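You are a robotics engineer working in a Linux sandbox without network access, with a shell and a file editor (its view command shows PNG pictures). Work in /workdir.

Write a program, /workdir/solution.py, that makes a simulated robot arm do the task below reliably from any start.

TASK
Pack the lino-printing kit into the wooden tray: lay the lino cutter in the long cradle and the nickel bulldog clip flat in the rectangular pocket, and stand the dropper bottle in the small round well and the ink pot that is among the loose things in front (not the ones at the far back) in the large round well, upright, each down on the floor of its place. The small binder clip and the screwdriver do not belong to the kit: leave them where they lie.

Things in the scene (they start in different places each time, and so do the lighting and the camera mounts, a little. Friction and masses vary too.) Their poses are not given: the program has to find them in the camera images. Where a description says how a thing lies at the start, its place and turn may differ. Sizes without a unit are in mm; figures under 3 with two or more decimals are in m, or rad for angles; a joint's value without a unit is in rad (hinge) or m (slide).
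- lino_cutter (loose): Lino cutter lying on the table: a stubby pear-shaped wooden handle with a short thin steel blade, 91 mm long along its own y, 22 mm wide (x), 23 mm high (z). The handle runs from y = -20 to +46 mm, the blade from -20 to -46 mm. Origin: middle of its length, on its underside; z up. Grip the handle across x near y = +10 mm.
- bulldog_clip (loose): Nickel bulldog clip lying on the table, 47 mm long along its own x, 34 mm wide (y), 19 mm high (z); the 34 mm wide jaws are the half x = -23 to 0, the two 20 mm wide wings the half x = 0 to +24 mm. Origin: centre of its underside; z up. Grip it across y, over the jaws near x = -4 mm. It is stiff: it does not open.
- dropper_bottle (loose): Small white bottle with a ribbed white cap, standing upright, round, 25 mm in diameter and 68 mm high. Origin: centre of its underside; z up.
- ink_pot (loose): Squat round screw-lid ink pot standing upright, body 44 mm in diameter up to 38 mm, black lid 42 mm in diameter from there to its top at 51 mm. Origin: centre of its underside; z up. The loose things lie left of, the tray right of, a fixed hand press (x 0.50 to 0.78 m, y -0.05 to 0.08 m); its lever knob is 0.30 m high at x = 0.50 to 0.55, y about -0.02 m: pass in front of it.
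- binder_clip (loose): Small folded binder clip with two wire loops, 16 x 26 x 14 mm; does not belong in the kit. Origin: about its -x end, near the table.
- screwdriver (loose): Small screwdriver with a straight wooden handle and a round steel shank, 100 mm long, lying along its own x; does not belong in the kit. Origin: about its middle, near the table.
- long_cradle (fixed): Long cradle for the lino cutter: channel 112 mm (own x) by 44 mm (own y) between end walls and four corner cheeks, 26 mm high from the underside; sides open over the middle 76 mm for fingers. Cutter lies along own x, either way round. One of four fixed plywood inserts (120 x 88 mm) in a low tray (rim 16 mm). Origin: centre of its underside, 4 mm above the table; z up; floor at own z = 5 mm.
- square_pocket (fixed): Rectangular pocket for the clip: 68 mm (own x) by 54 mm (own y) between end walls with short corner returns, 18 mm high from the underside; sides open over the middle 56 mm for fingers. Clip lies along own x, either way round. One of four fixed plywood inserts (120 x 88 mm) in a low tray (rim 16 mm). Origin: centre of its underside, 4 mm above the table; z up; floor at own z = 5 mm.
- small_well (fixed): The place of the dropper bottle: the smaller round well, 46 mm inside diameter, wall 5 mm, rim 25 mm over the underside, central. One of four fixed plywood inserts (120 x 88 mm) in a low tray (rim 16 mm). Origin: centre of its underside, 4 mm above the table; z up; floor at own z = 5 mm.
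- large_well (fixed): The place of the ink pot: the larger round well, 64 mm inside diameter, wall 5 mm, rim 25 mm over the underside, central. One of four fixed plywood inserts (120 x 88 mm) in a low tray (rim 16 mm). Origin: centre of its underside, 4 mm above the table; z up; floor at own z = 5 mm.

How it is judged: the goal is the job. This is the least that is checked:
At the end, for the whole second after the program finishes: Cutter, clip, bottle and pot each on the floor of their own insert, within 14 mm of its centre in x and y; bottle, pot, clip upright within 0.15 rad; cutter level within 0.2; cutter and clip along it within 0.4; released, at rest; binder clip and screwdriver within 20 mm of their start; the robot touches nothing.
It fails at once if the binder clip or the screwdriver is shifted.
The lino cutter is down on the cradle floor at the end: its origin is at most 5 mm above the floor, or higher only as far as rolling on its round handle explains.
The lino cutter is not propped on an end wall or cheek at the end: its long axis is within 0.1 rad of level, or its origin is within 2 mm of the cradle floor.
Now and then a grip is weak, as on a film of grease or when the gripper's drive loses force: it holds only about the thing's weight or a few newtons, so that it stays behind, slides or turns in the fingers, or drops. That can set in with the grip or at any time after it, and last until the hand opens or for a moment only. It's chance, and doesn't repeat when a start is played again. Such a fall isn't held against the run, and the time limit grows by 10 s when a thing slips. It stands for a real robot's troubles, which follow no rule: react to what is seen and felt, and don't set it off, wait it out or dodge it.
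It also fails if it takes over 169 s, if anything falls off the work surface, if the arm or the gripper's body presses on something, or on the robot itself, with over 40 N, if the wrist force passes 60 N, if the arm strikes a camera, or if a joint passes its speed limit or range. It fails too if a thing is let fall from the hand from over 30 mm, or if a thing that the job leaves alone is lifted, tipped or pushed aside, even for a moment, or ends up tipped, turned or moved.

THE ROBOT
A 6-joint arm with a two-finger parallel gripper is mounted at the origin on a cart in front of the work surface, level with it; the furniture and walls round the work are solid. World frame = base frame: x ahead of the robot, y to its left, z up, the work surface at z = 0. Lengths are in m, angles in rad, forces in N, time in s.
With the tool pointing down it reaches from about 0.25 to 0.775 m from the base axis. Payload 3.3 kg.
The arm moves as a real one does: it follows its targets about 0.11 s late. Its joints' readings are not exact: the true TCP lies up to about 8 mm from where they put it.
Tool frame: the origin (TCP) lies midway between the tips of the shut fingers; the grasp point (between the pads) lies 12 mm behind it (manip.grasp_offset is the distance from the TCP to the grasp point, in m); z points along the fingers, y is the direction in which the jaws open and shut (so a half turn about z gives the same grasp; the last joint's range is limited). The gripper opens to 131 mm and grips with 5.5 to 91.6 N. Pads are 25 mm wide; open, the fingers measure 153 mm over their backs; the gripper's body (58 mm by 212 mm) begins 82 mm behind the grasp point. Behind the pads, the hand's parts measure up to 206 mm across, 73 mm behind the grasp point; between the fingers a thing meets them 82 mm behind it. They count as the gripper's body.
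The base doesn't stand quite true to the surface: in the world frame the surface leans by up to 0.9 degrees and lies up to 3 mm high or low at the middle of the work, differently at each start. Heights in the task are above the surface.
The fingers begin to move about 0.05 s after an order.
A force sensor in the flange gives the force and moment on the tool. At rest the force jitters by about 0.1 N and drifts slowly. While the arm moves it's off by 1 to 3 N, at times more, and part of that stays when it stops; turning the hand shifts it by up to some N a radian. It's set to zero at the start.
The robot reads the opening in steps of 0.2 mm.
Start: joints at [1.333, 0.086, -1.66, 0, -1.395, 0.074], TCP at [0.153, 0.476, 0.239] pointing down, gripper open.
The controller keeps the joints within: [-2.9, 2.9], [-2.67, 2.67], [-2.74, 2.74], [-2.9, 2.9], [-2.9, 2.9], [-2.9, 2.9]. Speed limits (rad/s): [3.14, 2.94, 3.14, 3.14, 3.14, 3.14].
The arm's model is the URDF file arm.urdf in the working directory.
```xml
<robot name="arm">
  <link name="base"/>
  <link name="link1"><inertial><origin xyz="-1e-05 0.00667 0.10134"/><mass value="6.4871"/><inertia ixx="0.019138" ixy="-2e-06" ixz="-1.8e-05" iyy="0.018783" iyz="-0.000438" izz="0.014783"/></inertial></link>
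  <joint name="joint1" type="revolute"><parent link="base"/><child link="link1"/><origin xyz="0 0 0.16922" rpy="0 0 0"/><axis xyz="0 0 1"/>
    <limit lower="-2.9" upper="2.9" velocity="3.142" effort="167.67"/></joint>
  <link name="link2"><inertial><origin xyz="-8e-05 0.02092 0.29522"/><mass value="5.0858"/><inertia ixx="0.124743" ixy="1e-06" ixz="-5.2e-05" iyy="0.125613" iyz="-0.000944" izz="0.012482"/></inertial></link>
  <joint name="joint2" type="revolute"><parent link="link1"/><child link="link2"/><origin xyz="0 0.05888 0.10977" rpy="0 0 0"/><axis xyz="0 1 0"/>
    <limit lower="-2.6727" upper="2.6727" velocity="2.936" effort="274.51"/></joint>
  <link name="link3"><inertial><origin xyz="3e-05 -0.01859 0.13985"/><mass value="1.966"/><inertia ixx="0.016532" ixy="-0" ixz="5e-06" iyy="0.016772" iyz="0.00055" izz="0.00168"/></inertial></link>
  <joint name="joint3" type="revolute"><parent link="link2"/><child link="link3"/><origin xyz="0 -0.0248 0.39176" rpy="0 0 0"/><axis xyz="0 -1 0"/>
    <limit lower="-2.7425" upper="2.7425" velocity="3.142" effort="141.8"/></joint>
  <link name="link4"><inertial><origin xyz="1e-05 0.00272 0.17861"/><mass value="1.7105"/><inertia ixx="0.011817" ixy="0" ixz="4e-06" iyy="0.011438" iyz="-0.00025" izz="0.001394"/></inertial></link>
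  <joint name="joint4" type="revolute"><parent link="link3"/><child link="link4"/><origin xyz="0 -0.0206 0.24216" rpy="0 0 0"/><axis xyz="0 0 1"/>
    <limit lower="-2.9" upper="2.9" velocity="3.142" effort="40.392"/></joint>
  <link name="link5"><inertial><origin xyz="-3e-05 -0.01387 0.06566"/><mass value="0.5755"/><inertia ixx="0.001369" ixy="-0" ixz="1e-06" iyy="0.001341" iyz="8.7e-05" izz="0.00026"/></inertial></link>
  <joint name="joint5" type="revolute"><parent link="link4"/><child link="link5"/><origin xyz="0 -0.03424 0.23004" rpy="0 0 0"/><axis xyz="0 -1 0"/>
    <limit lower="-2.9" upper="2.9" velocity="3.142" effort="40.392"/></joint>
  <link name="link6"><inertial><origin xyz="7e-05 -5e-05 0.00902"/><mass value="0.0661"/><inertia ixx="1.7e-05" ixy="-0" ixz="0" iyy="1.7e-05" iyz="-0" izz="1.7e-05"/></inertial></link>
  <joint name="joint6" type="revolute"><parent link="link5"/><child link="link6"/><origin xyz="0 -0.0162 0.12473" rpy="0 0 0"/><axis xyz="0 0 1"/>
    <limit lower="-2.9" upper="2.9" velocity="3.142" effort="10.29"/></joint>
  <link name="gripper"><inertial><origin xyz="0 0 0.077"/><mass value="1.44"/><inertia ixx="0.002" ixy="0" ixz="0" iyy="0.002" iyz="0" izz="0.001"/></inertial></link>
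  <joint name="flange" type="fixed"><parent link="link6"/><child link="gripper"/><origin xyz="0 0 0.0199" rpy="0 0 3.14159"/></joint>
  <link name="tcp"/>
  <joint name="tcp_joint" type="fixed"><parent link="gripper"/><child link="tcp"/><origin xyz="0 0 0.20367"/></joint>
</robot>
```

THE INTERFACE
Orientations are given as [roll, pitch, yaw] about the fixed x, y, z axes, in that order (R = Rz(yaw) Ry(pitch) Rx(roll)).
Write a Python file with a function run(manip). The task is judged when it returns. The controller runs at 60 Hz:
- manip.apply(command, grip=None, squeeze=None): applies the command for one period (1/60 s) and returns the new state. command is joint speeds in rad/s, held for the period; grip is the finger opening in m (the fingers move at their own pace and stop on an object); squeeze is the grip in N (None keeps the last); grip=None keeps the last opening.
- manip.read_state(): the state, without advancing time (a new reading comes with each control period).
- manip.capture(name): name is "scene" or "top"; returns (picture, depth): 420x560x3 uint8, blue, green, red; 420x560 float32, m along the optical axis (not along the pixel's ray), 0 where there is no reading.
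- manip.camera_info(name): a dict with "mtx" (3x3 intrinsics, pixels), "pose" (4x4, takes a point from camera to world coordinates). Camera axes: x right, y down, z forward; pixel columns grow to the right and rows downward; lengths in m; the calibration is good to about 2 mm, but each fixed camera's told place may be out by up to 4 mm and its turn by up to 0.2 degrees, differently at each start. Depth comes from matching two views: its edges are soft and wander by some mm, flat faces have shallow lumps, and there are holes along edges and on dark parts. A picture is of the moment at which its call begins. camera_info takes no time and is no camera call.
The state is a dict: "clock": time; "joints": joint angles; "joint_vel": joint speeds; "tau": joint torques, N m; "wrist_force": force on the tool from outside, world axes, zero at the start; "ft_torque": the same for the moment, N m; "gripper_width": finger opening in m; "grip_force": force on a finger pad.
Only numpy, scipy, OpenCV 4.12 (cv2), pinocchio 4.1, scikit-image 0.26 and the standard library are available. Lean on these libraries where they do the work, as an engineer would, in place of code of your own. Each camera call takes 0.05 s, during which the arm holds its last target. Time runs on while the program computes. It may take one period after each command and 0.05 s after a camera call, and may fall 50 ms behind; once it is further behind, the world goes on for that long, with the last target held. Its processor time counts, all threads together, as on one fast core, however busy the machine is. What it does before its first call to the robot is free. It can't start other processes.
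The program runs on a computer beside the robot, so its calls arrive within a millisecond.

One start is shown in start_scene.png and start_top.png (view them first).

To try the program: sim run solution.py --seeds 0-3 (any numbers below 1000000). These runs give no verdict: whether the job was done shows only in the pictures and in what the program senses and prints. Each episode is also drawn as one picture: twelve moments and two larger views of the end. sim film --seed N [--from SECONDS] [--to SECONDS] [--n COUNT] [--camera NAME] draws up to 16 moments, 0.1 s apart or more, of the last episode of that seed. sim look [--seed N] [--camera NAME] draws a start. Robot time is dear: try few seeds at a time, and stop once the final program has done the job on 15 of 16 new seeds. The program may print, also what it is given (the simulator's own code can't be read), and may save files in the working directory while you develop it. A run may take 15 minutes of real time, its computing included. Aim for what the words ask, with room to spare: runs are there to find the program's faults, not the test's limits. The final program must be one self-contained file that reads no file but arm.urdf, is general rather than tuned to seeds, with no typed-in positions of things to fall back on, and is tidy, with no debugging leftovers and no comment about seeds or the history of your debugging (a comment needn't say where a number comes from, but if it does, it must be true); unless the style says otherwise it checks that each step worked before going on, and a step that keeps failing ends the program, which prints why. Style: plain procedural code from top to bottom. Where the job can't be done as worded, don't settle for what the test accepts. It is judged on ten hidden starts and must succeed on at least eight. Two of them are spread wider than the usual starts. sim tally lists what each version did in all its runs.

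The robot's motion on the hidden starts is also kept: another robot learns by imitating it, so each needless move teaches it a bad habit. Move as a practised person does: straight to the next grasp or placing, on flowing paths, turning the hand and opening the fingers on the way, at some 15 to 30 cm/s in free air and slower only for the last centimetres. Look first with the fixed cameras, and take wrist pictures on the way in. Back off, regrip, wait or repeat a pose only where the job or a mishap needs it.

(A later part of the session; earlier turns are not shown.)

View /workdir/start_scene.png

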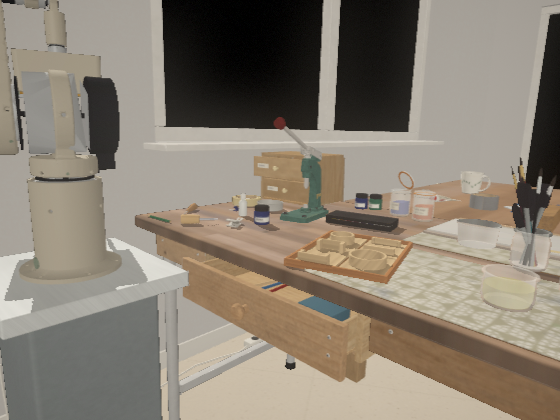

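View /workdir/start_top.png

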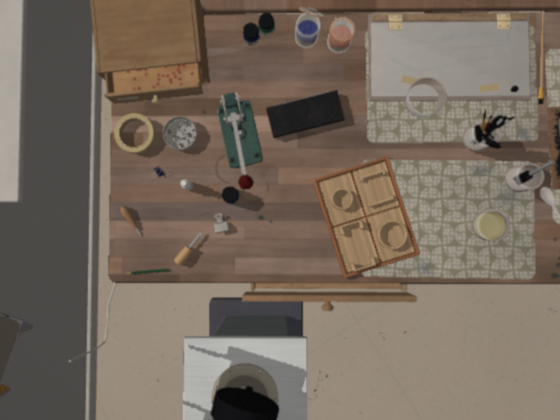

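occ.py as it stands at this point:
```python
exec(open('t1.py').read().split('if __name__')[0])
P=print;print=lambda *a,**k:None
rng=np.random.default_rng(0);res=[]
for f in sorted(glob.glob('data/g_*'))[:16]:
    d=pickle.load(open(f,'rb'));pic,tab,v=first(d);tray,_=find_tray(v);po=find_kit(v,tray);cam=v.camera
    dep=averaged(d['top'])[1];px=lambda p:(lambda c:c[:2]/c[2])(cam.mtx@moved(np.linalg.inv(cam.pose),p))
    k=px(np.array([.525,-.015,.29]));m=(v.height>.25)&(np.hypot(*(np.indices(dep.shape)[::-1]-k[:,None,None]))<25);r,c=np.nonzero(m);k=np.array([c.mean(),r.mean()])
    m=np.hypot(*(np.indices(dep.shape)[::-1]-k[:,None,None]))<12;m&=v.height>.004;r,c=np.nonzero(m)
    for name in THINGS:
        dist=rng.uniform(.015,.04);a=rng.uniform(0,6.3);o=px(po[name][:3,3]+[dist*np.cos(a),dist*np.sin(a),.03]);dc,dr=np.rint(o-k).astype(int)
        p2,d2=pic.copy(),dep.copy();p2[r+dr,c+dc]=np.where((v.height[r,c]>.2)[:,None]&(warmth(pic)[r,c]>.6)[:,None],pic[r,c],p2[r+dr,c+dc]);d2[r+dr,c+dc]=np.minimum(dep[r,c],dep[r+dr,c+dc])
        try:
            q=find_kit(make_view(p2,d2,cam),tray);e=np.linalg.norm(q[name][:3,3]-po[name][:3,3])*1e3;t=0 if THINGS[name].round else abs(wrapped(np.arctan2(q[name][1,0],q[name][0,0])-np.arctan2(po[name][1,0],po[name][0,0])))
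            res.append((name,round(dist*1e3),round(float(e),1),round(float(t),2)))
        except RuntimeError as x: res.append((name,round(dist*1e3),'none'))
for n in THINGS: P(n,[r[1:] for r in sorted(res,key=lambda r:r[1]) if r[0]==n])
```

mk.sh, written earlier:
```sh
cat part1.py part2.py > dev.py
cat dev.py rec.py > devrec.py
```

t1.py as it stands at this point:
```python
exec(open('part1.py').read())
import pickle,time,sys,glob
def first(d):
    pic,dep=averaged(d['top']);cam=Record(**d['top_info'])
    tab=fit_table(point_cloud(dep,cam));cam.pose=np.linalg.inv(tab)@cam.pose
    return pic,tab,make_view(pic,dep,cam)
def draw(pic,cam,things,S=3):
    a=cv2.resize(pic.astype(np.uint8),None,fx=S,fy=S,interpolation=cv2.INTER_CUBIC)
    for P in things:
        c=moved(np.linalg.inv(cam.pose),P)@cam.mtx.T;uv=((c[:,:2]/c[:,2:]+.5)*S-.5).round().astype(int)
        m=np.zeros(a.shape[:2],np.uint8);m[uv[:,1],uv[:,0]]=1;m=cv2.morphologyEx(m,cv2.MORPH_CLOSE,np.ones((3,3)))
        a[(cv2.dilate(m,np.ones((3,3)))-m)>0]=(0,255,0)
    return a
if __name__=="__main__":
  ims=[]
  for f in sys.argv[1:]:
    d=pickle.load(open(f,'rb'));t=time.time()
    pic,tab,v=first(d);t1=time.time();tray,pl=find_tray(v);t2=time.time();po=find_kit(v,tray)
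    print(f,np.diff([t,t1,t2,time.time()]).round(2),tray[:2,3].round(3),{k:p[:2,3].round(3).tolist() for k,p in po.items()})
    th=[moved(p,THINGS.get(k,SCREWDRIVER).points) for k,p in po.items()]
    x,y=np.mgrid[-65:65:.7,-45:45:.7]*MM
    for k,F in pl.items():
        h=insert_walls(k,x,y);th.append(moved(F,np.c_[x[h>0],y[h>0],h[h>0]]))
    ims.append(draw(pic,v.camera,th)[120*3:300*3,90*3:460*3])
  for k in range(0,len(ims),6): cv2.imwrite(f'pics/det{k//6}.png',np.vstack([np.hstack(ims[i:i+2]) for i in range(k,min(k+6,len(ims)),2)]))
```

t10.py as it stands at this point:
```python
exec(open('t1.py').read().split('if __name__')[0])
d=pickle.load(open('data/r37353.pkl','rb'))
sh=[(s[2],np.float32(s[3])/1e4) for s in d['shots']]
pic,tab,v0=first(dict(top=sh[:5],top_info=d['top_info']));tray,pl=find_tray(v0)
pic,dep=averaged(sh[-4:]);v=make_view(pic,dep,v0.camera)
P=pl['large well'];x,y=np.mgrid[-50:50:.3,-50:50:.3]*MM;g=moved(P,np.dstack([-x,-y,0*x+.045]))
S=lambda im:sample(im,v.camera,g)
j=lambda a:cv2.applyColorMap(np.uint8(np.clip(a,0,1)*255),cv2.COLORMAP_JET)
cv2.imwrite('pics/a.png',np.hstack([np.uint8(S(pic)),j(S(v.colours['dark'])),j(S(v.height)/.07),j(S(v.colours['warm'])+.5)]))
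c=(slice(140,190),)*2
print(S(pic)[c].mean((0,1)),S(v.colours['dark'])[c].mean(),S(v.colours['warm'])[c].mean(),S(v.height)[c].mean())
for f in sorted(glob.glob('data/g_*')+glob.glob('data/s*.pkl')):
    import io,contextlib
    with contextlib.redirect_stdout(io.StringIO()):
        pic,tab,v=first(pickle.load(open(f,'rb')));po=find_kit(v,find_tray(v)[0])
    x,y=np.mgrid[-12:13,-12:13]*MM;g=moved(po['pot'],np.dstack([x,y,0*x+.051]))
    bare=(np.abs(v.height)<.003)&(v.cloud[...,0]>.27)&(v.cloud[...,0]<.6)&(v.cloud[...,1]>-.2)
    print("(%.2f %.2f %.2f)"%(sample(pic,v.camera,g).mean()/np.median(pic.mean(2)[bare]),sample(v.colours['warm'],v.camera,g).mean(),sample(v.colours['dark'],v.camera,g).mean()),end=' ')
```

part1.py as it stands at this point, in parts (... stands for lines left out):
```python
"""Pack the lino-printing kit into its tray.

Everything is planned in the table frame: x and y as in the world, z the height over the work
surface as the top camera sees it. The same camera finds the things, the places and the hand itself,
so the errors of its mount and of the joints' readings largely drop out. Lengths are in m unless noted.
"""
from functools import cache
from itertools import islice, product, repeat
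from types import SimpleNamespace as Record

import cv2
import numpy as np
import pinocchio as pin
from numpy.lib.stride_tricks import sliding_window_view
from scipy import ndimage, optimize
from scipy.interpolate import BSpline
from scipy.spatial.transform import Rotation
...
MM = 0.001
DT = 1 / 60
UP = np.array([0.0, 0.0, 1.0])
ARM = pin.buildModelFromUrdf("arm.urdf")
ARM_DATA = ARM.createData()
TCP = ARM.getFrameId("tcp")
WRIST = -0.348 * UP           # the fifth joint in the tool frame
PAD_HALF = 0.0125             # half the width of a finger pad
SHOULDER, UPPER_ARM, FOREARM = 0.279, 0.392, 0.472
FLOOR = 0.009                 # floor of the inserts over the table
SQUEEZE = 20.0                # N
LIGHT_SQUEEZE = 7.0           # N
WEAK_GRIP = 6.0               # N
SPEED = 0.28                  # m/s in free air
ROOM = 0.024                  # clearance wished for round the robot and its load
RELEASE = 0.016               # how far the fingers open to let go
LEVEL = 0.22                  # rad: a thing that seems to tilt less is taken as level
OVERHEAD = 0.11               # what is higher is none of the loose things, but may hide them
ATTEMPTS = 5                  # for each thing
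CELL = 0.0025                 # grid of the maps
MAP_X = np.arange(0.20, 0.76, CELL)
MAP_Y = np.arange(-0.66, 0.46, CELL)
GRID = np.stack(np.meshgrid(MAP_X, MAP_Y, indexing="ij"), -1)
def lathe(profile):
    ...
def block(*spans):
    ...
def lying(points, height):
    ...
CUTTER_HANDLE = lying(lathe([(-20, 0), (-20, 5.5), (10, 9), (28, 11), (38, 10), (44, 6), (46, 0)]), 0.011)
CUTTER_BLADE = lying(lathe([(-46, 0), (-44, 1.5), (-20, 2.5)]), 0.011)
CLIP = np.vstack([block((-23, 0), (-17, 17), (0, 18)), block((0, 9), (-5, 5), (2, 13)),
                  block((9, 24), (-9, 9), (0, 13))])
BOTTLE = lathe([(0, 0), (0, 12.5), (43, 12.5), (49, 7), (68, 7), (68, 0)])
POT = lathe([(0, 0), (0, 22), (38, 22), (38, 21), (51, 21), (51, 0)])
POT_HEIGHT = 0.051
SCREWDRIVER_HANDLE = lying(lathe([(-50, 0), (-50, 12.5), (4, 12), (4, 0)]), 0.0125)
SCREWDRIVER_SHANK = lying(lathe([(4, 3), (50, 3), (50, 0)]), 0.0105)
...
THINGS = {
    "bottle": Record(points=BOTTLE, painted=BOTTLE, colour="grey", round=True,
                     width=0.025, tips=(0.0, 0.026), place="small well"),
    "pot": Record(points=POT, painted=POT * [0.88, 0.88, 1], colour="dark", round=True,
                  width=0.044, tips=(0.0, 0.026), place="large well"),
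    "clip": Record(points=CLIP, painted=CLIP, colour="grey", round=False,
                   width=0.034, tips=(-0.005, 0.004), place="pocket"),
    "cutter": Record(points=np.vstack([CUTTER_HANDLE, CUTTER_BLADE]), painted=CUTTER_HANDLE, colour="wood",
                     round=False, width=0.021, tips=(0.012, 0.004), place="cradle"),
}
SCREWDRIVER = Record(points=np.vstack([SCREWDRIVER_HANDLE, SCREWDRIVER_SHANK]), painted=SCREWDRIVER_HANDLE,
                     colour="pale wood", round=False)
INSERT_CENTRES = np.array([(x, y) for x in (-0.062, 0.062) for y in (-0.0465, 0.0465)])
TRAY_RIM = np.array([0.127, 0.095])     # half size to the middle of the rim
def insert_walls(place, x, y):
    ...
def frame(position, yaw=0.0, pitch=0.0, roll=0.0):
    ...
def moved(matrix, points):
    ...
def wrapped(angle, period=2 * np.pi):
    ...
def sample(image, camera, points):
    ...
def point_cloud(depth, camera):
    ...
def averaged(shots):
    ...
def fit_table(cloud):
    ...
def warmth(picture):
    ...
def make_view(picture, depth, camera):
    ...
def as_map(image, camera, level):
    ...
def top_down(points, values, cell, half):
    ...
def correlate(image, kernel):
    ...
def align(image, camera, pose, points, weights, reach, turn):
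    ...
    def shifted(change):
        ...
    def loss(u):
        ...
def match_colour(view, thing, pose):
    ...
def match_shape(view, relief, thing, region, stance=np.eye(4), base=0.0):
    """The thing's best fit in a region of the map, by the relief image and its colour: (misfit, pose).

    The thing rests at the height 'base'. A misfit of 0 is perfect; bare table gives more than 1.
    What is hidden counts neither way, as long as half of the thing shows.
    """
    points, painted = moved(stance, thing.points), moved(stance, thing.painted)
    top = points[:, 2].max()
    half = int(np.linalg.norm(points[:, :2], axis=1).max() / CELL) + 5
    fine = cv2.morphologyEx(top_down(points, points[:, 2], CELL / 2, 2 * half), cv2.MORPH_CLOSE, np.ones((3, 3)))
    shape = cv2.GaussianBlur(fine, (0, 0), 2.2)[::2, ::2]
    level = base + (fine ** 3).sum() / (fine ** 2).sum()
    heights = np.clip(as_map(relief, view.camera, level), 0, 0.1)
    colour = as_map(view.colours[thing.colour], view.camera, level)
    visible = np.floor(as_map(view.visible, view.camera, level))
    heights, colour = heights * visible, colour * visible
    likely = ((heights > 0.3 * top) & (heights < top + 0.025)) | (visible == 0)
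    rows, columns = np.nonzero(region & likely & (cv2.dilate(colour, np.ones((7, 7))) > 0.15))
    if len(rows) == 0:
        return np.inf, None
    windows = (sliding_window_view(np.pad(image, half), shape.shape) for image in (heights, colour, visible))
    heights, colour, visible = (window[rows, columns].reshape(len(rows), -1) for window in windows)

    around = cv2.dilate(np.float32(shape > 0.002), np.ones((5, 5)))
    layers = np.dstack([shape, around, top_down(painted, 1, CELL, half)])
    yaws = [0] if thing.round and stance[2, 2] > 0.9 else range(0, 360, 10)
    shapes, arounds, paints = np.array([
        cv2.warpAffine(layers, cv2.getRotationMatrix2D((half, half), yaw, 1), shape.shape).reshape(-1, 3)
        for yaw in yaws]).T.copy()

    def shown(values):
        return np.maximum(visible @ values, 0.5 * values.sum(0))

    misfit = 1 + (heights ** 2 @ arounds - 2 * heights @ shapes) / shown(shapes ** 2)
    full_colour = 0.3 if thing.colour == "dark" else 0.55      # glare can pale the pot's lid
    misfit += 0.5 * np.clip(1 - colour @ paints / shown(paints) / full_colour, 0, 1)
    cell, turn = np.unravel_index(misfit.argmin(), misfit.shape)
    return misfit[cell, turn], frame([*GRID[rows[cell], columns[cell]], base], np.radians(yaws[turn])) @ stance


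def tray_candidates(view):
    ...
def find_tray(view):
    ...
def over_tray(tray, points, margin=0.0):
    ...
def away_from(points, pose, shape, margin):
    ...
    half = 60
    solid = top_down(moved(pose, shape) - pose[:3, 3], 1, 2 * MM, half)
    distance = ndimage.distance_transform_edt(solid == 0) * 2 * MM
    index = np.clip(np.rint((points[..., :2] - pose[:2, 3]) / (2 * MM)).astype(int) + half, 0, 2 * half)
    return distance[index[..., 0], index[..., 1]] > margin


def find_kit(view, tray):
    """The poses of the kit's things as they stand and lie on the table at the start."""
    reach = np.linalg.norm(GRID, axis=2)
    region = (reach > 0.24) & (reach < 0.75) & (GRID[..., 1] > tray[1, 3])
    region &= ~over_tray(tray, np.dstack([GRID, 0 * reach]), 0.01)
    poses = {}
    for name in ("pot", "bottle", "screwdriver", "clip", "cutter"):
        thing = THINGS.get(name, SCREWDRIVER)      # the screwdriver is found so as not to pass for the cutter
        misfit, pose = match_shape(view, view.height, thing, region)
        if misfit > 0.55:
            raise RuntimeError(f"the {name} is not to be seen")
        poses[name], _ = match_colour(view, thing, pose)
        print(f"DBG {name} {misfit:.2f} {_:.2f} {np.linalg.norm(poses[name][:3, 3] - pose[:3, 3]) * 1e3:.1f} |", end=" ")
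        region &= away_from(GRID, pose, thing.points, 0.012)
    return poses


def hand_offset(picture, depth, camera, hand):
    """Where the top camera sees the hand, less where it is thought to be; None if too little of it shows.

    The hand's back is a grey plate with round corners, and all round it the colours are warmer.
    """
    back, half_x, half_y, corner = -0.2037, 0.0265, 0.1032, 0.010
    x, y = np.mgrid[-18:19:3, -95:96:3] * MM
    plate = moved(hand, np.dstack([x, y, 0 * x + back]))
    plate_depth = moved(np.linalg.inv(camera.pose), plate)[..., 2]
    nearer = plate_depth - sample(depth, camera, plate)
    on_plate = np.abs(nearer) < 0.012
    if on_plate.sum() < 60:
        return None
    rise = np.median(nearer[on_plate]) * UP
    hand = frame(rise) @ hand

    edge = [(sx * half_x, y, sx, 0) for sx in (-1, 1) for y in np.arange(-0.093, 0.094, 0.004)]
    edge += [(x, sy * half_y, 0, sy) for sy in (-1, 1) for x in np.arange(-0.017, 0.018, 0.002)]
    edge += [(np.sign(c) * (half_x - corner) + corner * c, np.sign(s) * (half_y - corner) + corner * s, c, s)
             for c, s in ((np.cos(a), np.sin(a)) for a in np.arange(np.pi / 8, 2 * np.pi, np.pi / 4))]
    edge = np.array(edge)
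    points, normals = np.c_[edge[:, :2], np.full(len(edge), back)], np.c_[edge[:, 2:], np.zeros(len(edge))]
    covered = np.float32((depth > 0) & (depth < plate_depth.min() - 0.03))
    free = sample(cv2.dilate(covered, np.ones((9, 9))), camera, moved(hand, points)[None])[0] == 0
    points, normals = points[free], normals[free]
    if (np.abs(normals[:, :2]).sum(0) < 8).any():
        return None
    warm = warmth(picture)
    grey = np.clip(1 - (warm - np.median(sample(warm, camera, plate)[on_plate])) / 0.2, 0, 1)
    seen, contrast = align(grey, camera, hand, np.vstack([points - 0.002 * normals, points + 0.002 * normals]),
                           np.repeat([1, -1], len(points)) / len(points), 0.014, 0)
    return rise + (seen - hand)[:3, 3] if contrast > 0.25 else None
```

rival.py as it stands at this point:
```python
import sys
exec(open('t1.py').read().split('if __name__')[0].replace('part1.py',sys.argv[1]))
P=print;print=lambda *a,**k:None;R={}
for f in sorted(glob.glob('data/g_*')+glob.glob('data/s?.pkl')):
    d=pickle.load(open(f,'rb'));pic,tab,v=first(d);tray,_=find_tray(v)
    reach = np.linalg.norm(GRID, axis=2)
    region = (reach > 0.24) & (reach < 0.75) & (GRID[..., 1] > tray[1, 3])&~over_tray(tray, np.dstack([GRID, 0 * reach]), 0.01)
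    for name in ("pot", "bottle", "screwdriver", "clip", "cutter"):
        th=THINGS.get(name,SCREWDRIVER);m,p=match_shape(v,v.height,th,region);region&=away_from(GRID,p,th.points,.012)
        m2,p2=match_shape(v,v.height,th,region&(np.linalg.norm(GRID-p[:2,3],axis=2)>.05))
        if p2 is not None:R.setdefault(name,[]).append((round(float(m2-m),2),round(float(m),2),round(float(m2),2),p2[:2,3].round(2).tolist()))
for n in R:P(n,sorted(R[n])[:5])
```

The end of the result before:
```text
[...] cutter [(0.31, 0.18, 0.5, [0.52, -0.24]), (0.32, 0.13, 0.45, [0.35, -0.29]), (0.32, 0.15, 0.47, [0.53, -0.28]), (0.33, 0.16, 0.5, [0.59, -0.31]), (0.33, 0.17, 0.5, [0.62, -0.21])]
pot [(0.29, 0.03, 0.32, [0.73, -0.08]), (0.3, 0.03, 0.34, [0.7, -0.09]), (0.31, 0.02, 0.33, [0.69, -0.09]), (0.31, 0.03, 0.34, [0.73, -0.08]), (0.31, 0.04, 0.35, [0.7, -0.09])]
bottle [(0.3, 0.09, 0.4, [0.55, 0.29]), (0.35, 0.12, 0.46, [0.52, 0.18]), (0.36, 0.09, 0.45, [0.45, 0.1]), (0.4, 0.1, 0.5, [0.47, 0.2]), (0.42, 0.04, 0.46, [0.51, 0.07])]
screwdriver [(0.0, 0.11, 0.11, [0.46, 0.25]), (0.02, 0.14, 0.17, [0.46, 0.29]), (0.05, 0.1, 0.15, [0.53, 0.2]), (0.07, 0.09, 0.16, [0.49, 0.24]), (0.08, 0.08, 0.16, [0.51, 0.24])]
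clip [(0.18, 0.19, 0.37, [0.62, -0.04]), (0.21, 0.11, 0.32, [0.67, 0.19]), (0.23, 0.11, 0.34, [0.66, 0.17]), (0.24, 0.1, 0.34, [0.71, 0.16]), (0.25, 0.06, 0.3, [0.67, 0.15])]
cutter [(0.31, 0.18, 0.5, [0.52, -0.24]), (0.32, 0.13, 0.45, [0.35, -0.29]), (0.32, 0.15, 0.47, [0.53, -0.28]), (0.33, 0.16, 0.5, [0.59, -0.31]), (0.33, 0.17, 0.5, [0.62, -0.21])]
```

```bash
cd /workdir && export OMP_NUM_THREADS=1
cat > two.py <<'E'
exec(open('t1.py').read().split('if __name__')[0])
P=print;print=lambda *a,**k:None;R=[]
for f in sorted(glob.glob('data/g_*')+glob.glob('data/s*.pkl')):
    d=pickle.load(open(f,'rb'));pic,tab,v=first(d);tray,_=find_tray(v);po=find_kit(v,tray);row=[]
    for th,at in ((SCREWDRIVER,'screwdriver'),(THINGS['cutter'],'cutter'),(SCREWDRIVER,'cutter'),(THINGS['cutter'],'screwdriver')):
        m,p=match_shape(v,v.height,th,~away_from(GRID,po[at],THINGS.get(at,SCREWDRIVER).points,.012));p,c=match_colour(v,th,p);row+=[m,c]
    x,y=np.mgrid[-8:9,-3:4]*MM
    for at,cx in(('screwdriver',-.025),('cutter',.02)):
        g=moved(po[at],np.dstack([x+cx,y,0*x+.02]));row+=[sample(v.colours['warm'],v.camera,g).mean(),sample(v.height,v.camera,g).mean()*1e3]
    R.append(row)
R=np.array(R);np.set_printoptions(precision=2,suppress=True,linewidth=150)
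P('S@S m c, C@C m c, S@C m c, C@S m c, warmS hS warmC hC');P(R.min(0),np.median(R,0),R.max(0),sep='\n')
d=R[:,4]+R[:,6]-R[:,0]-R[:,2];P(np.sort(d)[:8]);e=R[:,1]+R[:,3]-R[:,5]-R[:,7];P(np.sort(e)[:8],np.sort(d+e)[:8])
E
python3 two.py
```

```text
S@S m c, C@C m c, S@C m c, C@S m c, warmS hS warmC hC
[ 0.03  0.32  0.05  0.27  0.11  0.29  0.29  0.11  0.09 22.59  0.23 14.69]
[ 0.06  0.46  0.13  0.36  0.21  0.35  0.42  0.17  0.19 25.13  0.26 19.6 ]
[ 0.14  0.58  0.22  0.42  0.29  0.41  0.64  0.23  0.23 28.39  0.27 21.99]
[0.13 0.21 0.29 0.29 0.31 0.33 0.33 0.34]
[0.18 0.18 0.2  0.21 0.22 0.23 0.23 0.24] [0.41 0.47 0.52 0.53 0.58 0.59 0.59 0.6 ]
```

```bash
cd /workdir && export OMP_NUM_THREADS=1
python3 - <<'E'
def rep(s,a,b):
    assert s.count(a)==1,a
    return s.replace(a,b)
s=open('part1.py').read()
a=s.index("def find_kit(");b=s.index("def hand_offset(")
s=s[:a]+'''def fit_in_turn(view, names, region):
    """Fit things one after another, each in what is left of the region: (doubt, poses, region left)."""
    doubt, poses = 0.0, {}
    for name in names:
        thing = THINGS.get(name, SCREWDRIVER)
        misfit, pose = match_shape(view, view.height, thing, region)
        if misfit > 0.55:
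            return np.inf, poses, region
        poses[name], contrast = match_colour(view, thing, pose)
        print(f"DBG {name} {misfit:.2f} {contrast:.2f} {np.linalg.norm(poses[name][:3, 3] - pose[:3, 3]) * 1e3:.1f} |", end=" ")
        doubt += misfit - contrast
        region = region & away_from(GRID, pose, thing.points, 0.012)
    return doubt, poses, region


def find_kit(view, tray):
    """The poses of the kit's things and of the screwdriver as they stand and lie on the table at the start."""
    reach = np.linalg.norm(GRID, axis=2)
    region = (reach > 0.24) & (reach < 0.75) & (GRID[..., 1] > tray[1, 3])
    region &= ~over_tray(tray, np.dstack([GRID, 0 * reach]), 0.01)
    poses = {}
    # The cutter and the screwdriver look alike, so each in turn gets first choice and the better pair is kept.
    for group in (["pot"], ["bottle"], ["clip"], ["cutter", "screwdriver"]):
        doubt, found, region = min((fit_in_turn(view, order, region) for order in permutations(group)),
                                   key=lambda fit: fit[0])
        if doubt == np.inf:
            raise RuntimeError(f"the {' or the '.join(group)} is not to be seen")
        poses.update(found)
    return poses


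'''+s[b:]
s=rep(s,"import islice, product, repeat","import islice, permutations, product, repeat")
s=rep(s,"    What is hidden counts neither way, as long as half of the thing shows.\n","    The thing may be partly hidden, at a price.\n")
s=rep(s,'''    full_colour = 0.3''','''    misfit += 0.7 * (1 - visible @ arounds / arounds.sum(0))
    full_colour = 0.3''')
open('part1.py','w').write(s)
E
sed -i 's/("pot", "bottle", "screwdriver", "clip", "cutter")/("pot","bottle","clip","cutter","screwdriver")/; s/s?.pkl/s*.pkl/' rival.py
python3 rival.py part1.py & python3 occ.py > a.log & python3 two.py > b.log; wait; cat a.log b.log;  python3 t1.py data/s400.pkl data/s403.pkl | cut -c1-330
```

```text
pot [(0.29, 0.03, 0.32, [0.73, -0.08]), (0.3, 0.03, 0.34, [0.7, -0.09]), (0.31, 0.02, 0.33, [0.69, -0.09]), (0.31, 0.03, 0.34, [0.72, -0.08]), (0.31, 0.03, 0.34, [0.73, -0.08])]
bottle [(0.3, 0.09, 0.4, [0.55, 0.29]), (0.35, 0.12, 0.46, [0.52, 0.18]), (0.36, 0.09, 0.45, [0.45, 0.1]), (0.4, 0.1, 0.5, [0.47, 0.2]), (0.42, 0.04, 0.46, [0.51, 0.07])]
clip [(0.14, 0.19, 0.33, [0.63, -0.03]), (0.21, 0.11, 0.32, [0.67, 0.19]), (0.23, 0.11, 0.34, [0.66, 0.17]), (0.24, 0.1, 0.34, [0.71, 0.16]), (0.25, 0.06, 0.3, [0.67, 0.15])]
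cutter [(0.13, 0.17, 0.3, [0.43, 0.34]), (0.13, 0.2, 0.33, [0.51, 0.16]), (0.14, 0.18, 0.32, [0.53, 0.1]), (0.15, 0.16, 0.31, [0.55, 0.31]), (0.18, 0.13, 0.31, [0.43, 0.16])]
screwdriver [(0.2, 0.11, 0.31, [0.38, -0.24]), (0.25, 0.09, 0.33, [0.36, -0.33]), (0.27, 0.05, 0.31, [0.33, -0.34]), (0.27, 0.07, 0.33, [0.32, -0.29]), (0.27, 0.08, 0.35, [0.59, -0.39])]
bottle [(17, 91.7, 0.0), (18, 1.4, 0.0), (18, 95.3, 0.0), (19, 'none'), (22, 1.1, 0.0), (22, 233.4, 0.0), (24, 129.6, 0.0), (26, 0.9, 0.0), (26, 90.4, 0.0), (29, 0.6, 0.0), (29, 0.4, 0.0), (30, 0.2, 0.0), (31, 0.3, 0.0), (33, 0.1, 0.0), (34, 0.2, 0.0), (37, 0.9, 0.0)]
pot [(16, 365.7, 0.0), (20, 256.1, 0.0), (21, 469.4, 0.0), (22, 506.0, 0.0), (26, 0.5, 0.0), (27, 0.1, 0.0), (28, 0.5, 0.0), (28, 0.1, 0.0), (30, 0.3, 0.0), (34, 0.3, 0.0), (35, 1.1, 0.0), (35, 0.2, 0.0), (37, 0.9, 0.0), (38, 0.1, 0.0), (39, 0.2, 0.0), (40, 0.5, 0.0)]
clip [(15, 306.1, 0.39), (16, 156.4, 3.04), (16, 213.4, 2.6), (21, 146.1, 1.89), (24, 0.2, 0.0), (25, 0.4, 0.01), (25, 0.4, 0.02), (25, 23.5, 3.09), (27, 245.9, 1.13), (27, 23.2, 3.08), (31, 0.3, 0.01), (32, 0.3, 0.0), (35, 0.3, 0.0), (36, 0.2, 0.02), (37, 0.4, 0.0), (38, 0.1, 0.02)]
cutter [(17, 525.8, 0.86), (21, 521.4, 2.47), (23, 0.9, 0.03), (30, 'none'), (30, 1.2, 0.01), (31, 135.7, 1.87), (32, 1.0, 0.02), (32, 1.7, 0.0), (33, 0.1, 0.01), (33, 460.6, 0.4), (35, 0.6, 0.01), (36, 1.7, 0.01), (37, 125.1, 2.34), (38, 2.0, 0.01), (39, 1.0, 0.02), (40, 0.1, 0.01)]
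S@S m c, C@C m c, S@C m c, C@S m c, warmS hS warmC hC
[ 0.03  0.32  0.05  0.27  0.11  0.29  0.29  0.11  0.09 22.59  0.23 14.69]
[ 0.06  0.46  0.13  0.36  0.21  0.35  0.42  0.17  0.19 25.13  0.26 19.6 ]
[ 0.14  0.58  0.22  0.42  0.29  0.41  0.64  0.23  0.23 28.39  0.27 21.99]
[0.13 0.21 0.29 0.29 0.31 0.33 0.33 0.34]
[0.18 0.18 0.2  0.21 0.22 0.23 0.24 0.24] [0.41 0.47 0.52 0.53 0.58 0.59 0.59 0.6 ]
DBG tray [ 0.455 -0.324] [0.8  0.9  0.84 0.72]
DBG pot 0.02 0.73 4.6 | DBG bottle 0.21 0.69 3.9 | DBG clip 0.07 0.33 1.0 | DBG cutter 0.13 0.34 1.1 | DBG screwdriver 0.06 0.47 1.3 | DBG screwdriver 0.06 0.47 1.3 | DBG cutter 0.13 0.34 1.1 | data/s400.pkl [0.1  0.22 0.58] [ 0.455 -0.324] {'pot': [0.455, 0.131], 'bottle': [0.535, 0.015], 'clip': [0.475, 0.063], 'cutter': [0.50
DBG tray [ 0.472 -0.392] [0.89 0.78 0.76 0.71]
DBG pot 0.03 0.67 1.6 | DBG bottle 0.02 0.54 1.8 | DBG clip 0.08 0.49 1.0 | DBG cutter 0.15 0.35 2.1 | DBG screwdriver 0.07 0.40 4.6 | DBG screwdriver 0.07 0.40 4.6 | DBG cutter 0.15 0.35 2.1 | data/s403.pkl [0.06 0.23 0.49] [ 0.472 -0.392] {'pot': [0.511, 0.205], 'bottle': [0.439, 0.002], 'clip': [0.599, 0.106], 'cutter': [0.45
```

```bash
cd /workdir && sh mk.sh && sim run dev.py --seeds 400,403 2>&1 | grep -v "DBG sight\|DBG path\|DBG tray\|DBG pot" | cut -c1-150
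```

```text
seed 400: ran (34.96 s, 0.54 s of it while the program computed)
  peaks (forces smoothed over 0.04 s; joint_speed as a share of its limit): {'wrist_N': 28.0, 'joint_speed': 0.33}
  printed:
    DBG grip bottle t=4.6 w=23.9 f=20.0
    DBG push [-1.1  0.5  6.4] 0.0024
    DBG carry bottle t=7.9 touched aside=0.7 above=2.6 w=23.9 f=20.0
    DBG plan pot t=8.0 [ 0.455  0.131  0.026 -0.524  0.   ] [ 0.389 -0.365  0.035 -1.394  0.   ] 0.06999999999999999
    DBG misfit 0.05 DBG check bottle off [0.3 0.1 0. ] askew 0.00 tilt 0.00
    DBG grip pot t=11.6 w=43.3 f=20.0
    DBG push [-1.   2.1 12.7] 0.0005
    DBG carry pot t=15.5 touched aside=0.6 above=0.4 w=43.3 f=20.0
    DBG plan clip t=15.7 [ 0.48   0.066  0.007  0.478 -0.25 ] [ 0.518 -0.376  0.016 -0.085 -0.25 ] 0.06
    DBG misfit 0.04 DBG check pot off [-1.5  0.6  0. ] askew 0.00 tilt 0.00
    DBG grip clip t=19.7 w=33.4 f=20.0
    DBG push [-2.2  1.1  8. ] 0.0003
    DBG carry clip t=23.4 touched aside=0.6 above=0.2 w=33.4 f=20.0
    DBG plan cutter t=23.5 [ 0.52   0.18   0.004 -0.47   0.   ] [ 0.533 -0.284  0.013 -0.085  0.   ] 0.047
    DBG misfit 0.06 DBG check clip off [-0.4 -2.1  0. ] askew -0.02 tilt 0.00
    DBG grip cutter t=27.4 w=21.0 f=20.0
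    DBG push [-0.5  0.6  5.1] 0.0003
    DBG carry cutter t=31.1 touched aside=0.6 above=0.0 w=21.0 f=20.0
    DBG misfit 0.09 DBG check cutter off [-1.2 -1.2  0. ] askew -0.04 tilt 0.00
    DBG misfit 0.06 DBG check bottle off [0.2 0.  0. ] askew 0.00 tilt 0.00
    DBG misfit 0.04 DBG check clip off [-0.7 -1.9  0. ] askew -0.03 tilt 0.00
    DBG misfit 0.05 DBG check pot off [-1.5  0.6  0. ] askew 0.00 tilt 0.00
    the kit is packed
seed 403: ran (37.81 s, 0.96 s of it while the program computed)
  peaks (forces smoothed over 0.04 s; joint_speed as a share of its limit): {'wrist_N': 18.61, 'joint_speed': 0.28}
  printed:
    DBG grip bottle t=4.3 w=24.0 f=20.0
    DBG push [0.1 0.4 5.4] 0.0011
    DBG carry bottle t=7.8 touched aside=0.5 above=1.3 w=24.0 f=20.0
    DBG plan pot t=8.0 [0.511 0.205 0.026 0.524 0.   ] [ 0.544 -0.421  0.035 -0.515  0.   ] 0.06999999999999999
    DBG misfit 0.10 DBG check bottle off [-2.5 -4.4  0. ] askew 0.00 tilt 0.00
    DBG grip pot t=12.5 w=43.5 f=20.0
    DBG push [-1.3  1.1  6.5] 0.0007
    DBG carry pot t=16.9 touched aside=0.5 above=1.0 w=43.5 f=20.0
    DBG plan clip t=17.0 [0.597 0.102 0.007 0.985 0.25 ] [ 0.395 -0.365  0.016  0.271  0.25 ] 0.06
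    DBG misfit 0.02 DBG check pot off [-0.9 -4.2  0. ] askew 0.00 tilt 0.00
    DBG grip clip t=22.1 w=33.3 f=20.0
    DBG push [1.3 1.2 7.2] 0.0015
    DBG carry clip t=26.4 touched aside=0.7 above=1.8 w=33.3 f=20.0
    DBG plan cutter t=26.5 [ 0.447  0.126  0.004  1.254 -0.   ] [ 0.507 -0.334  0.013  0.271  0.   ] 0.047
    DBG misfit 0.08 DBG check clip off [ 0.9 -3.4  0. ] askew -0.01 tilt 0.00
    DBG grip cutter t=30.3 w=20.8 f=20.0
    DBG push [-0.5  0.9  6. ] 0.0007
    DBG carry cutter t=34.0 touched aside=0.6 above=1.0 w=20.8 f=20.0
    DBG misfit 0.12 DBG check cutter off [ 0.5 -2.5  0. ] askew 0.00 tilt 0.00
    DBG misfit 0.09 DBG check bottle off [-2.4 -4.5  0. ] askew 0.00 tilt 0.00
    DBG misfit 0.07 DBG check clip off [ 0.9 -3.4  0. ] askew -0.01 tilt 0.00
    DBG misfit 0.02 DBG check pot off [-1.  -4.1  0. ] askew 0.00 tilt 0.00
    the kit is packed
seed 400 drawn, picture: /workdir/pics/film_123_400.png
seed 403 drawn, picture: /workdir/pics/film_123_403.png
2 run
```

```bash
cd /workdir && grep -c DBG solution.py; awk 'length>120' solution.py | wc -l; md5sum solution.py; for r in 500-503 504-507 508-511 512-515; do sim run solution.py --seeds $r | grep -v "printed:" | sed 's/peaks (forces.*limit)://'; done
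```

```text
0
0
6cb95ebaf025fec1ffefa84fa7c29642  solution.py
seed 500: ran (37.67 s, 0.67 s of it while the program computed)
   {'wrist_N': 25.13, 'joint_speed': 0.26}
    the grip on the clip is weak: taking hold again
    the kit is packed
seed 501: ran (35.38 s, 0.38 s of it while the program computed)
   {'wrist_N': 28.83, 'joint_speed': 0.24}
    the kit is packed
seed 502: ran (38.14 s, 0.69 s of it while the program computed)
   {'wrist_N': 16.62, 'joint_speed': 0.26}
    the kit is packed
seed 503: ran (38.48 s, 0.54 s of it while the program computed)
   {'wrist_N': 26.79, 'joint_speed': 0.39}
    the grip on the bottle is weak: taking hold again
    the kit is packed
seed 500 drawn, picture: /workdir/pics/film_127_500.png
seed 501 drawn, picture: /workdir/pics/film_127_501.png
seed 502 drawn, picture: /workdir/pics/film_127_502.png
seed 503 drawn, picture: /workdir/pics/film_127_503.png
4 run
seed 504: ran (37.87 s, 0.85 s of it while the program computed)
   {'wrist_N': 18.09, 'joint_speed': 0.35}
    the kit is packed
seed 505: ran (36.08 s, 0.62 s of it while the program computed)
   {'wrist_N': 17.43, 'joint_speed': 0.25}
    the kit is packed
seed 506: ran (39.23 s, 0.66 s of it while the program computed)
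   {'wrist_N': 19.37, 'joint_speed': 0.28}
    the kit is packed
seed 507: ran (37.42 s, 0.5 s of it while the program computed)
   {'wrist_N': 20.23, 'joint_speed': 0.26}
    the kit is packed
seed 504 drawn, picture: /workdir/pics/film_131_504.png
seed 505 drawn, picture: /workdir/pics/film_131_505.png
seed 506 drawn, picture: /workdir/pics/film_131_506.png
seed 507 drawn, picture: /workdir/pics/film_131_507.png
4 run
seed 508: ran (38.32 s, 0.62 s of it while the program computed)
   {'wrist_N': 27.99, 'joint_speed': 0.29}
    the grip on the clip is weak: taking hold again
    the kit is packed
seed 509: ran (37.43 s, 0.48 s of it while the program computed)
   {'wrist_N': 22.82, 'joint_speed': 0.32}
    the kit is packed
seed 510: ran (37.69 s, 0.61 s of it while the program computed)
   {'wrist_N': 20.91, 'joint_speed': 0.37}
    the kit is packed
seed 511: ran (37.08 s, 1.03 s of it while the program computed)
   {'wrist_N': 21.97, 'joint_speed': 0.46}
    the kit is packed
seed 508 drawn, picture: /workdir/pics/film_135_508.png
seed 509 drawn, picture: /workdir/pics/film_135_509.png
seed 510 drawn, picture: /workdir/pics/film_135_510.png
seed 511 drawn, picture: /workdir/pics/film_135_511.png
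4 run
seed 512: ran (38.12 s, 0.72 s of it while the program computed)
   {'wrist_N': 28.87, 'joint_speed': 0.37}
    the kit is packed
seed 513: ran (39.37 s, 0.93 s of it while the program computed)
   {'wrist_N': 24.6, 'joint_speed': 0.3}
    the kit is packed
seed 514: ran (37.16 s, 0.44 s of it while the program computed)
   {'wrist_N': 21.36, 'joint_speed': 0.26}
    the kit is packed
seed 515: ran (38.77 s, 0.77 s of it while the program computed)
   {'wrist_N': 25.08, 'joint_speed': 0.32}
    the kit is packed
seed 512 drawn, picture: /workdir/pics/film_139_512.png
seed 513 drawn, picture: /workdir/pics/film_139_513.png
seed 514 drawn, picture: /workdir/pics/film_139_514.png
seed 515 drawn, picture: /workdir/pics/film_139_515.png
4 run
```

```bash
cd /workdir && for s in $(seq 500 515); do sim film --seed $s --from 0 --to 0.1 --n 2 --camera top; done | awk '{print $2}' > starts.txt; python3 - <<'E'
import cv2,numpy as np,glob
st=open('starts.txt').read().split();T=[]
for s,f in zip(range(500,516),st):
    e=cv2.imread(glob.glob(f'pics/film_*_{s}.png')[0])[675:1125,:600];a=cv2.imread(f)[:450,:600]
    t=np.hstack([a[150:320,105:300],e[150:320,105:500]]);t=cv2.resize(t,None,fx=1.6,fy=1.6,interpolation=cv2.INTER_CUBIC);cv2.putText(t,str(s),(4,20),0,.7,(0,255,0),2);T.append(t)
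for k in (0,1):cv2.imwrite(f'pics/m{k}.png',np.vstack([np.hstack(T[i:i+2]) for i in range(8*k,8*k+8,2)]))
E
sim tally | tail -30; md5sum solution.py; grep -n "#" solution.py | grep -v -- "-----" | cut -c1-150; python3 -c "
import ast,re
s=open('solution.py').read();t=ast.parse(s)
names=[n.name for n in t.body if isinstance(n,ast.FunctionDef)]+[x.id for n in t.body if isinstance(n,ast.Assign) for x in ast.walk(n.targets[0]) if isinstance(x,ast.Name)]+[a.asname or a.name for n in t.body if isinstance(n,(ast.Import,ast.ImportFrom)) for a in n.names]
print('unused',[n for n in names if len(re.findall(r'\b'+n+r'\b',s))<2])"
```

View /workdir/pics/m0.png

View /workdir/pics/m1.png

```text
versions 1-8: 34 runs
version 9, devinj.py: 4 runs, on seeds 14-17; peak wrist force 54 N, highest fall 45 mm, largest shift of a thing to be left alone 0 mm
version 10, devinj.py: 4 runs, on seeds 14-17; peak wrist force 53 N, highest fall 45 mm, largest shift of a thing to be left alone 0 mm
version 11, devinj.py: 3 runs, on seeds 14-16; peak wrist force 20 N, highest fall 725 mm, largest shift of a thing to be left alone 0 mm
version 12, devrec.py: 8 runs, on seeds 100-107; peak wrist force 28 N, highest fall 6 mm, largest shift of a thing to be left alone 0 mm
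version 13, solution.py: 16 runs, on seeds 200-215; peak wrist force 26 N, highest fall 0 mm, largest shift of a thing to be left alone 0 mm
version 14, grab.py: 38 runs, on seeds 300-335,400,403; peak wrist force 0 N, highest fall 0 mm, largest shift of a thing to be left alone 0 mm
version 15, dev.py: 4 runs, on seeds 207,307-308,328; peak wrist force 29 N, highest fall 0 mm, largest shift of a thing to be left alone 0 mm
version 16, devrec.py: 1 runs, on seeds 212; peak wrist force 33 N, highest fall 0 mm, largest shift of a thing to be left alone 0 mm
version 17, solution.py: 8 runs, on seeds 400-407; peak wrist force 27 N, highest fall 0 mm, largest shift of a thing to be left alone 0 mm
version 18, devrec.py: 1 runs, on seeds 403; peak wrist force 20 N, highest fall 0 mm, largest shift of a thing to be left alone 0 mm
version 19, dev.py: 2 runs, on seeds 400,403; peak wrist force 28 N, highest fall 0 mm, largest shift of a thing to be left alone 0 mm
version 20, solution.py as it stands: 16 runs, on seeds 500-515; peak wrist force 29 N, highest fall 0 mm, largest shift of a thing to be left alone 0 mm
6cb95ebaf025fec1ffefa84fa7c29642  solution.py
27:WRIST = -0.348 * UP           # the fifth joint in the tool frame
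28:PAD_HALF = 0.0125             # half the width of a finger pad
31:FLOOR = 0.009                 # floor of the inserts over the table
32:SQUEEZE = 20.0                # N
33:LIGHT_SQUEEZE = 7.0           # N
34:WEAK_GRIP = 6.0               # N
35:SPEED = 0.28                  # m/s in free air
36:ROOM = 0.024                  # clearance wished for round the robot and its load
37:RELEASE = 0.016               # how far the fingers open to let go
38:LEVEL = 0.22                  # rad: a thing that seems to tilt less is taken as level
39:OVERHEAD = 0.11               # what is higher is none of the loose things, but may hide them
40:ATTEMPTS = 5                  # for each thing
41:CELL = 0.0025                 # grid of the maps
84:# Own frames: origin under the middle, x along the length. 'painted' is the part that shows the
85:# colour (the pot's dark patch is a little smaller than the pot); 'tips' is where the fingertips go
86:# (along x, height); 'width' is the opening that holds it.
101:TRAY_RIM = np.array([0.127, 0.095])     # half size to the middle of the rim
281:    full_colour = 0.3 if thing.colour == "dark" else 0.55      # glare can pale the pot's lid
306:    # The rim and the gaps between the inserts show as reddish lines.
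363:    # The cutter and the screwdriver look alike, so each in turn gets first choice and the better pair is kept.
485:        fits.append((0.6 * misfit, pose))              # the depth follows a curved top less well than a flat one
509:        # On its side the pot has the same shape either way round, but its body is bluer than its lid.
519:# A hand pose is (x, y, z, yaw, pitch) of the TCP: the hand points down, pitched about the jaws' axis.
588:    # The depth hardly shows the blue binder clip, and its wire loops not at all.
591:    # The tray's thin walls are known better from their sizes than from the depth.
693:    for shift, slant in product(shifts, slants):       # of the hand along the thing and against it
699:        tips[2] -= 0.008 * abs(np.sin(slant) * np.sin(tilt))                        # past a toppled thing's axis
700:        tips[2] = max(tips[2], support + 0.003 + PAD_HALF * abs(np.sin(pitch)))     # the pads' corners stay clear
765:    # No stem in free air, and a longer one where empty fingers pass down the sides of a tall thing.
978:        # A finger may shut against a wall: shut lightly, and rise until it is over the wall.
987:        # The pictures and the planning take place while the fingers shut.
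1029:        # A flat thing that touches early has turned in the fingers; held lightly, it lies down as it is lowered.
unused ['run']
```

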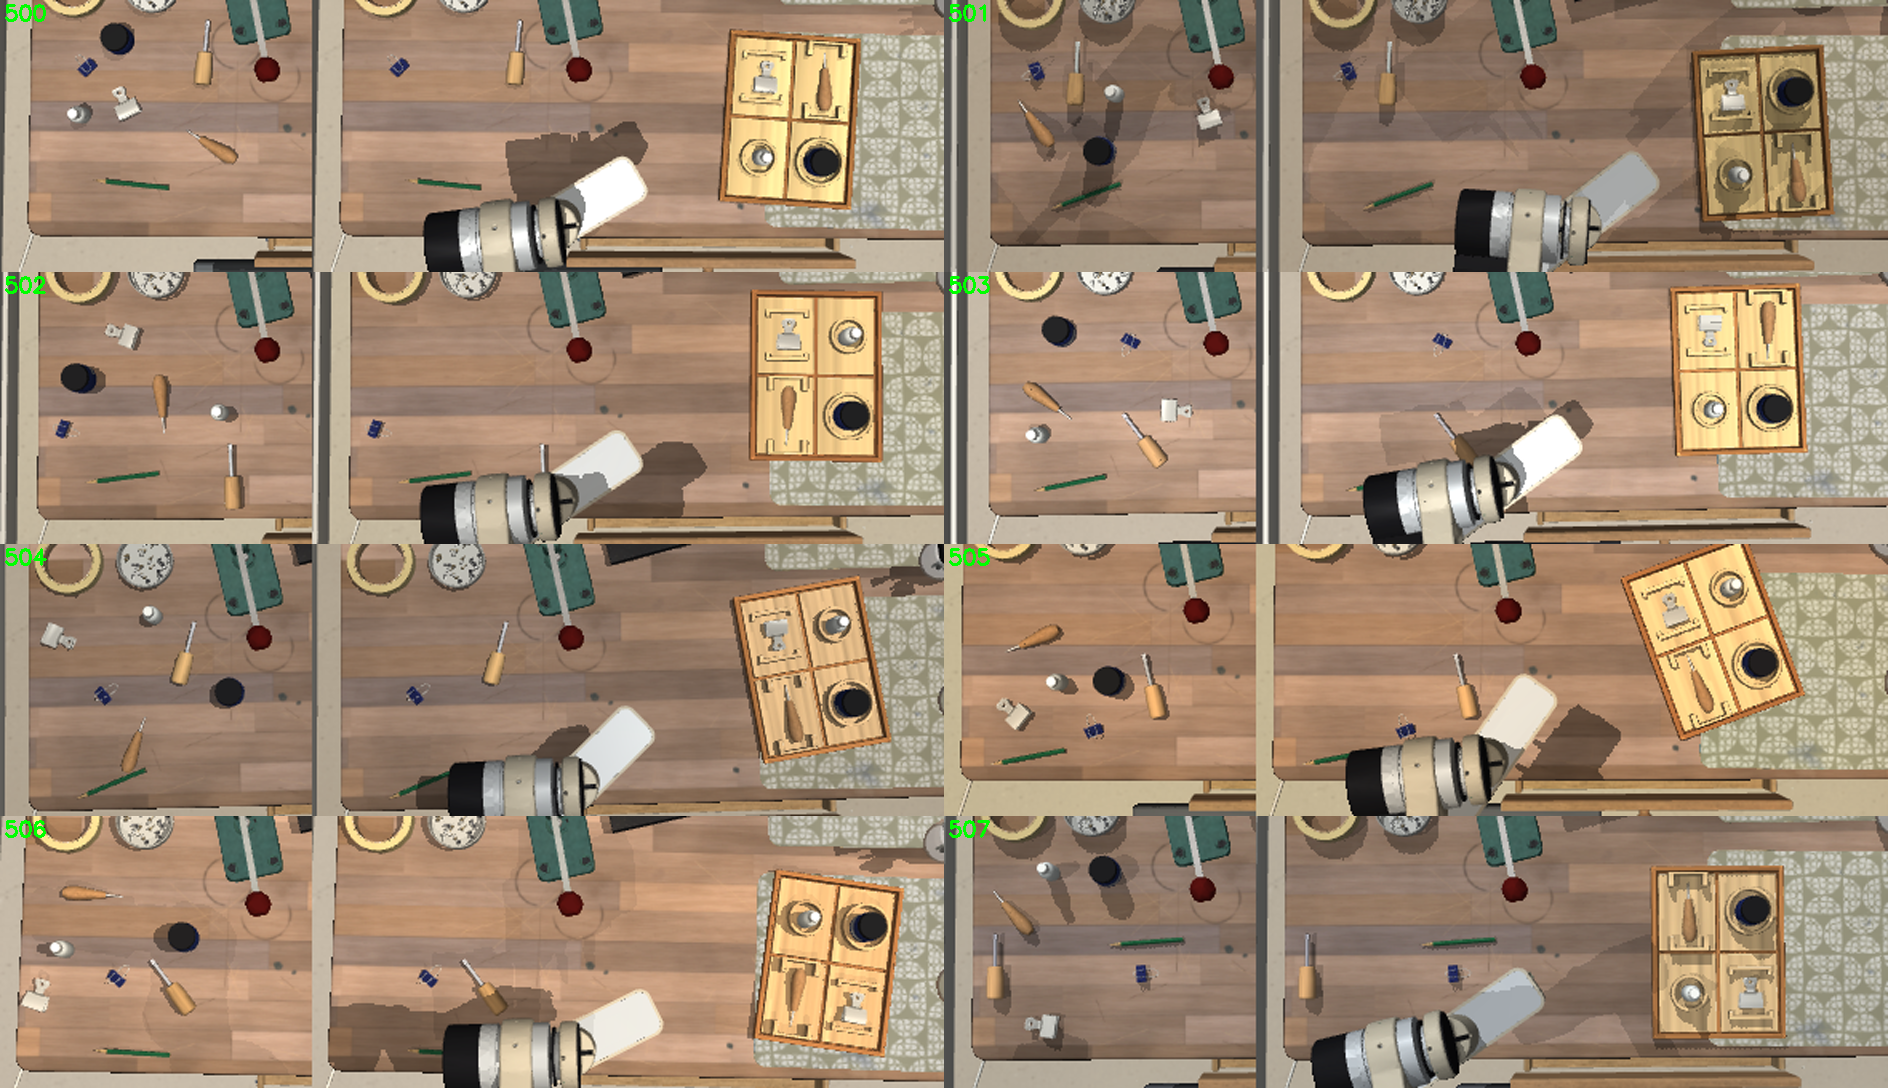

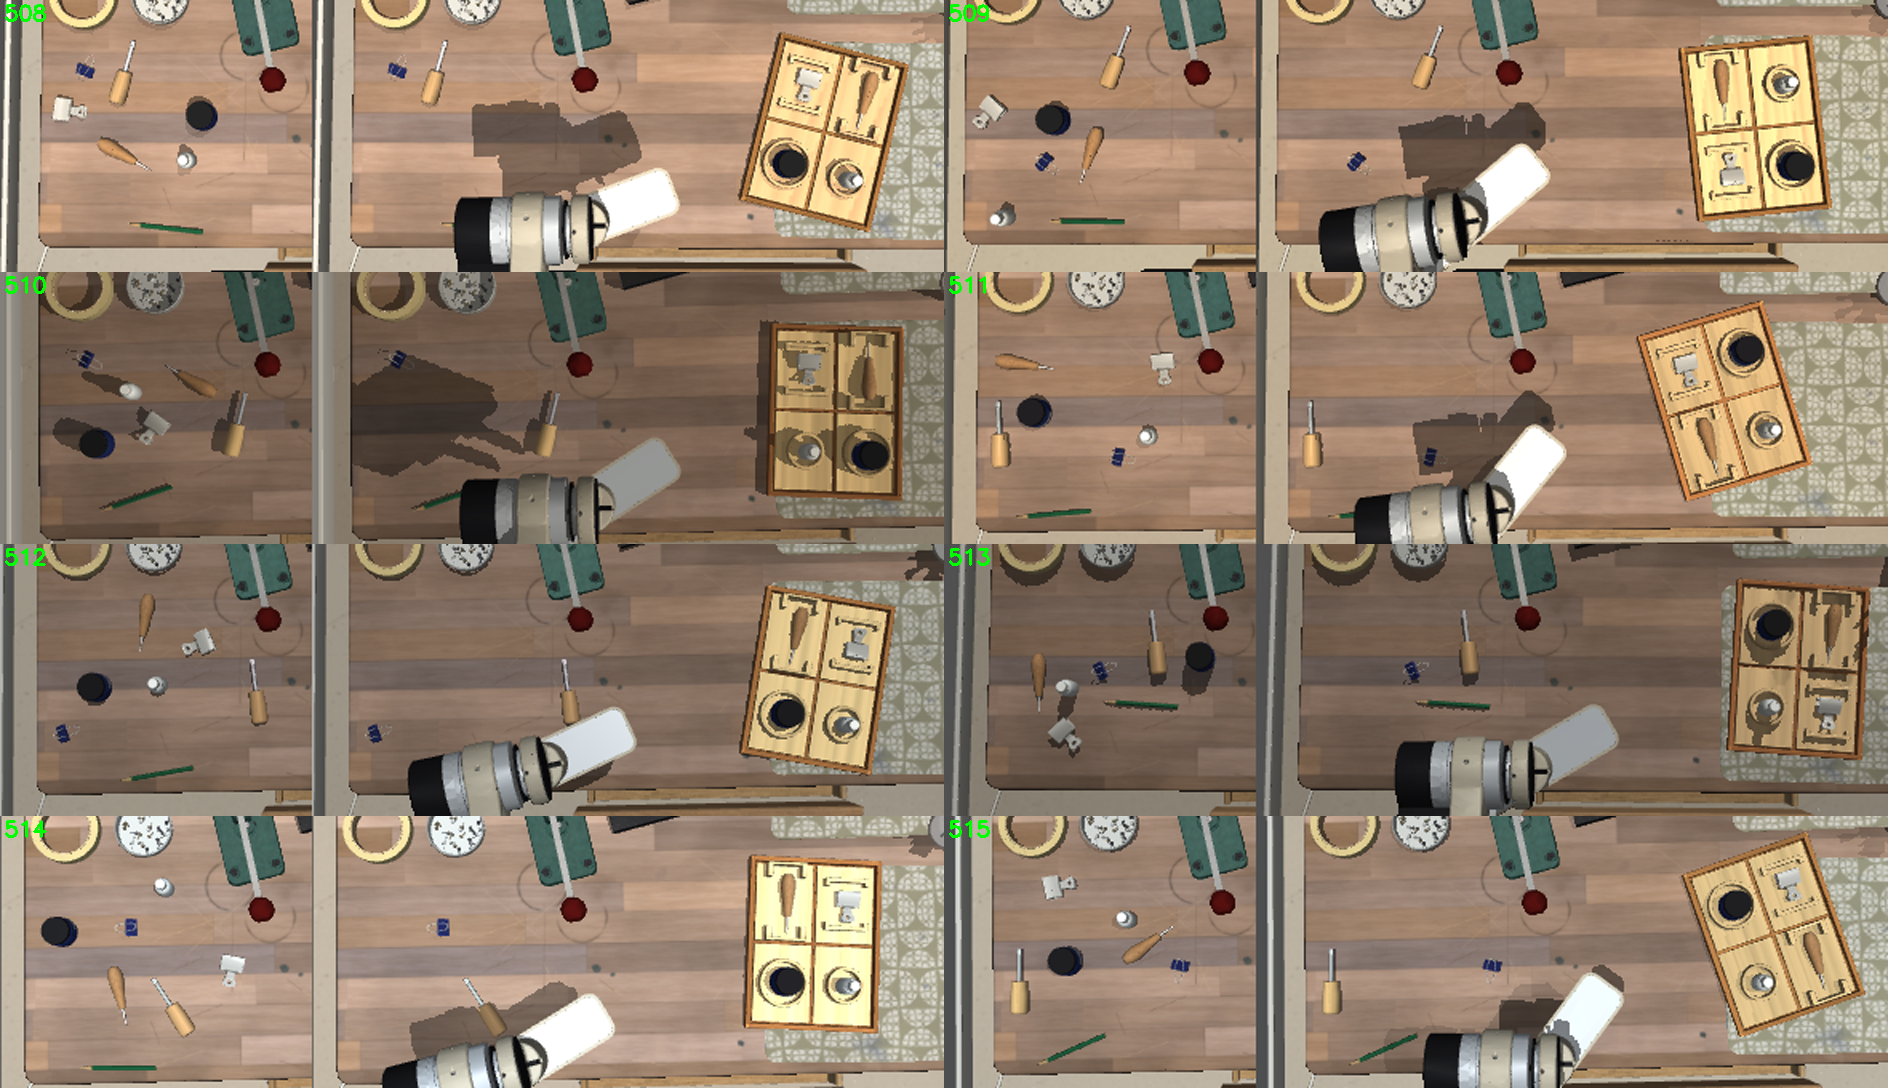

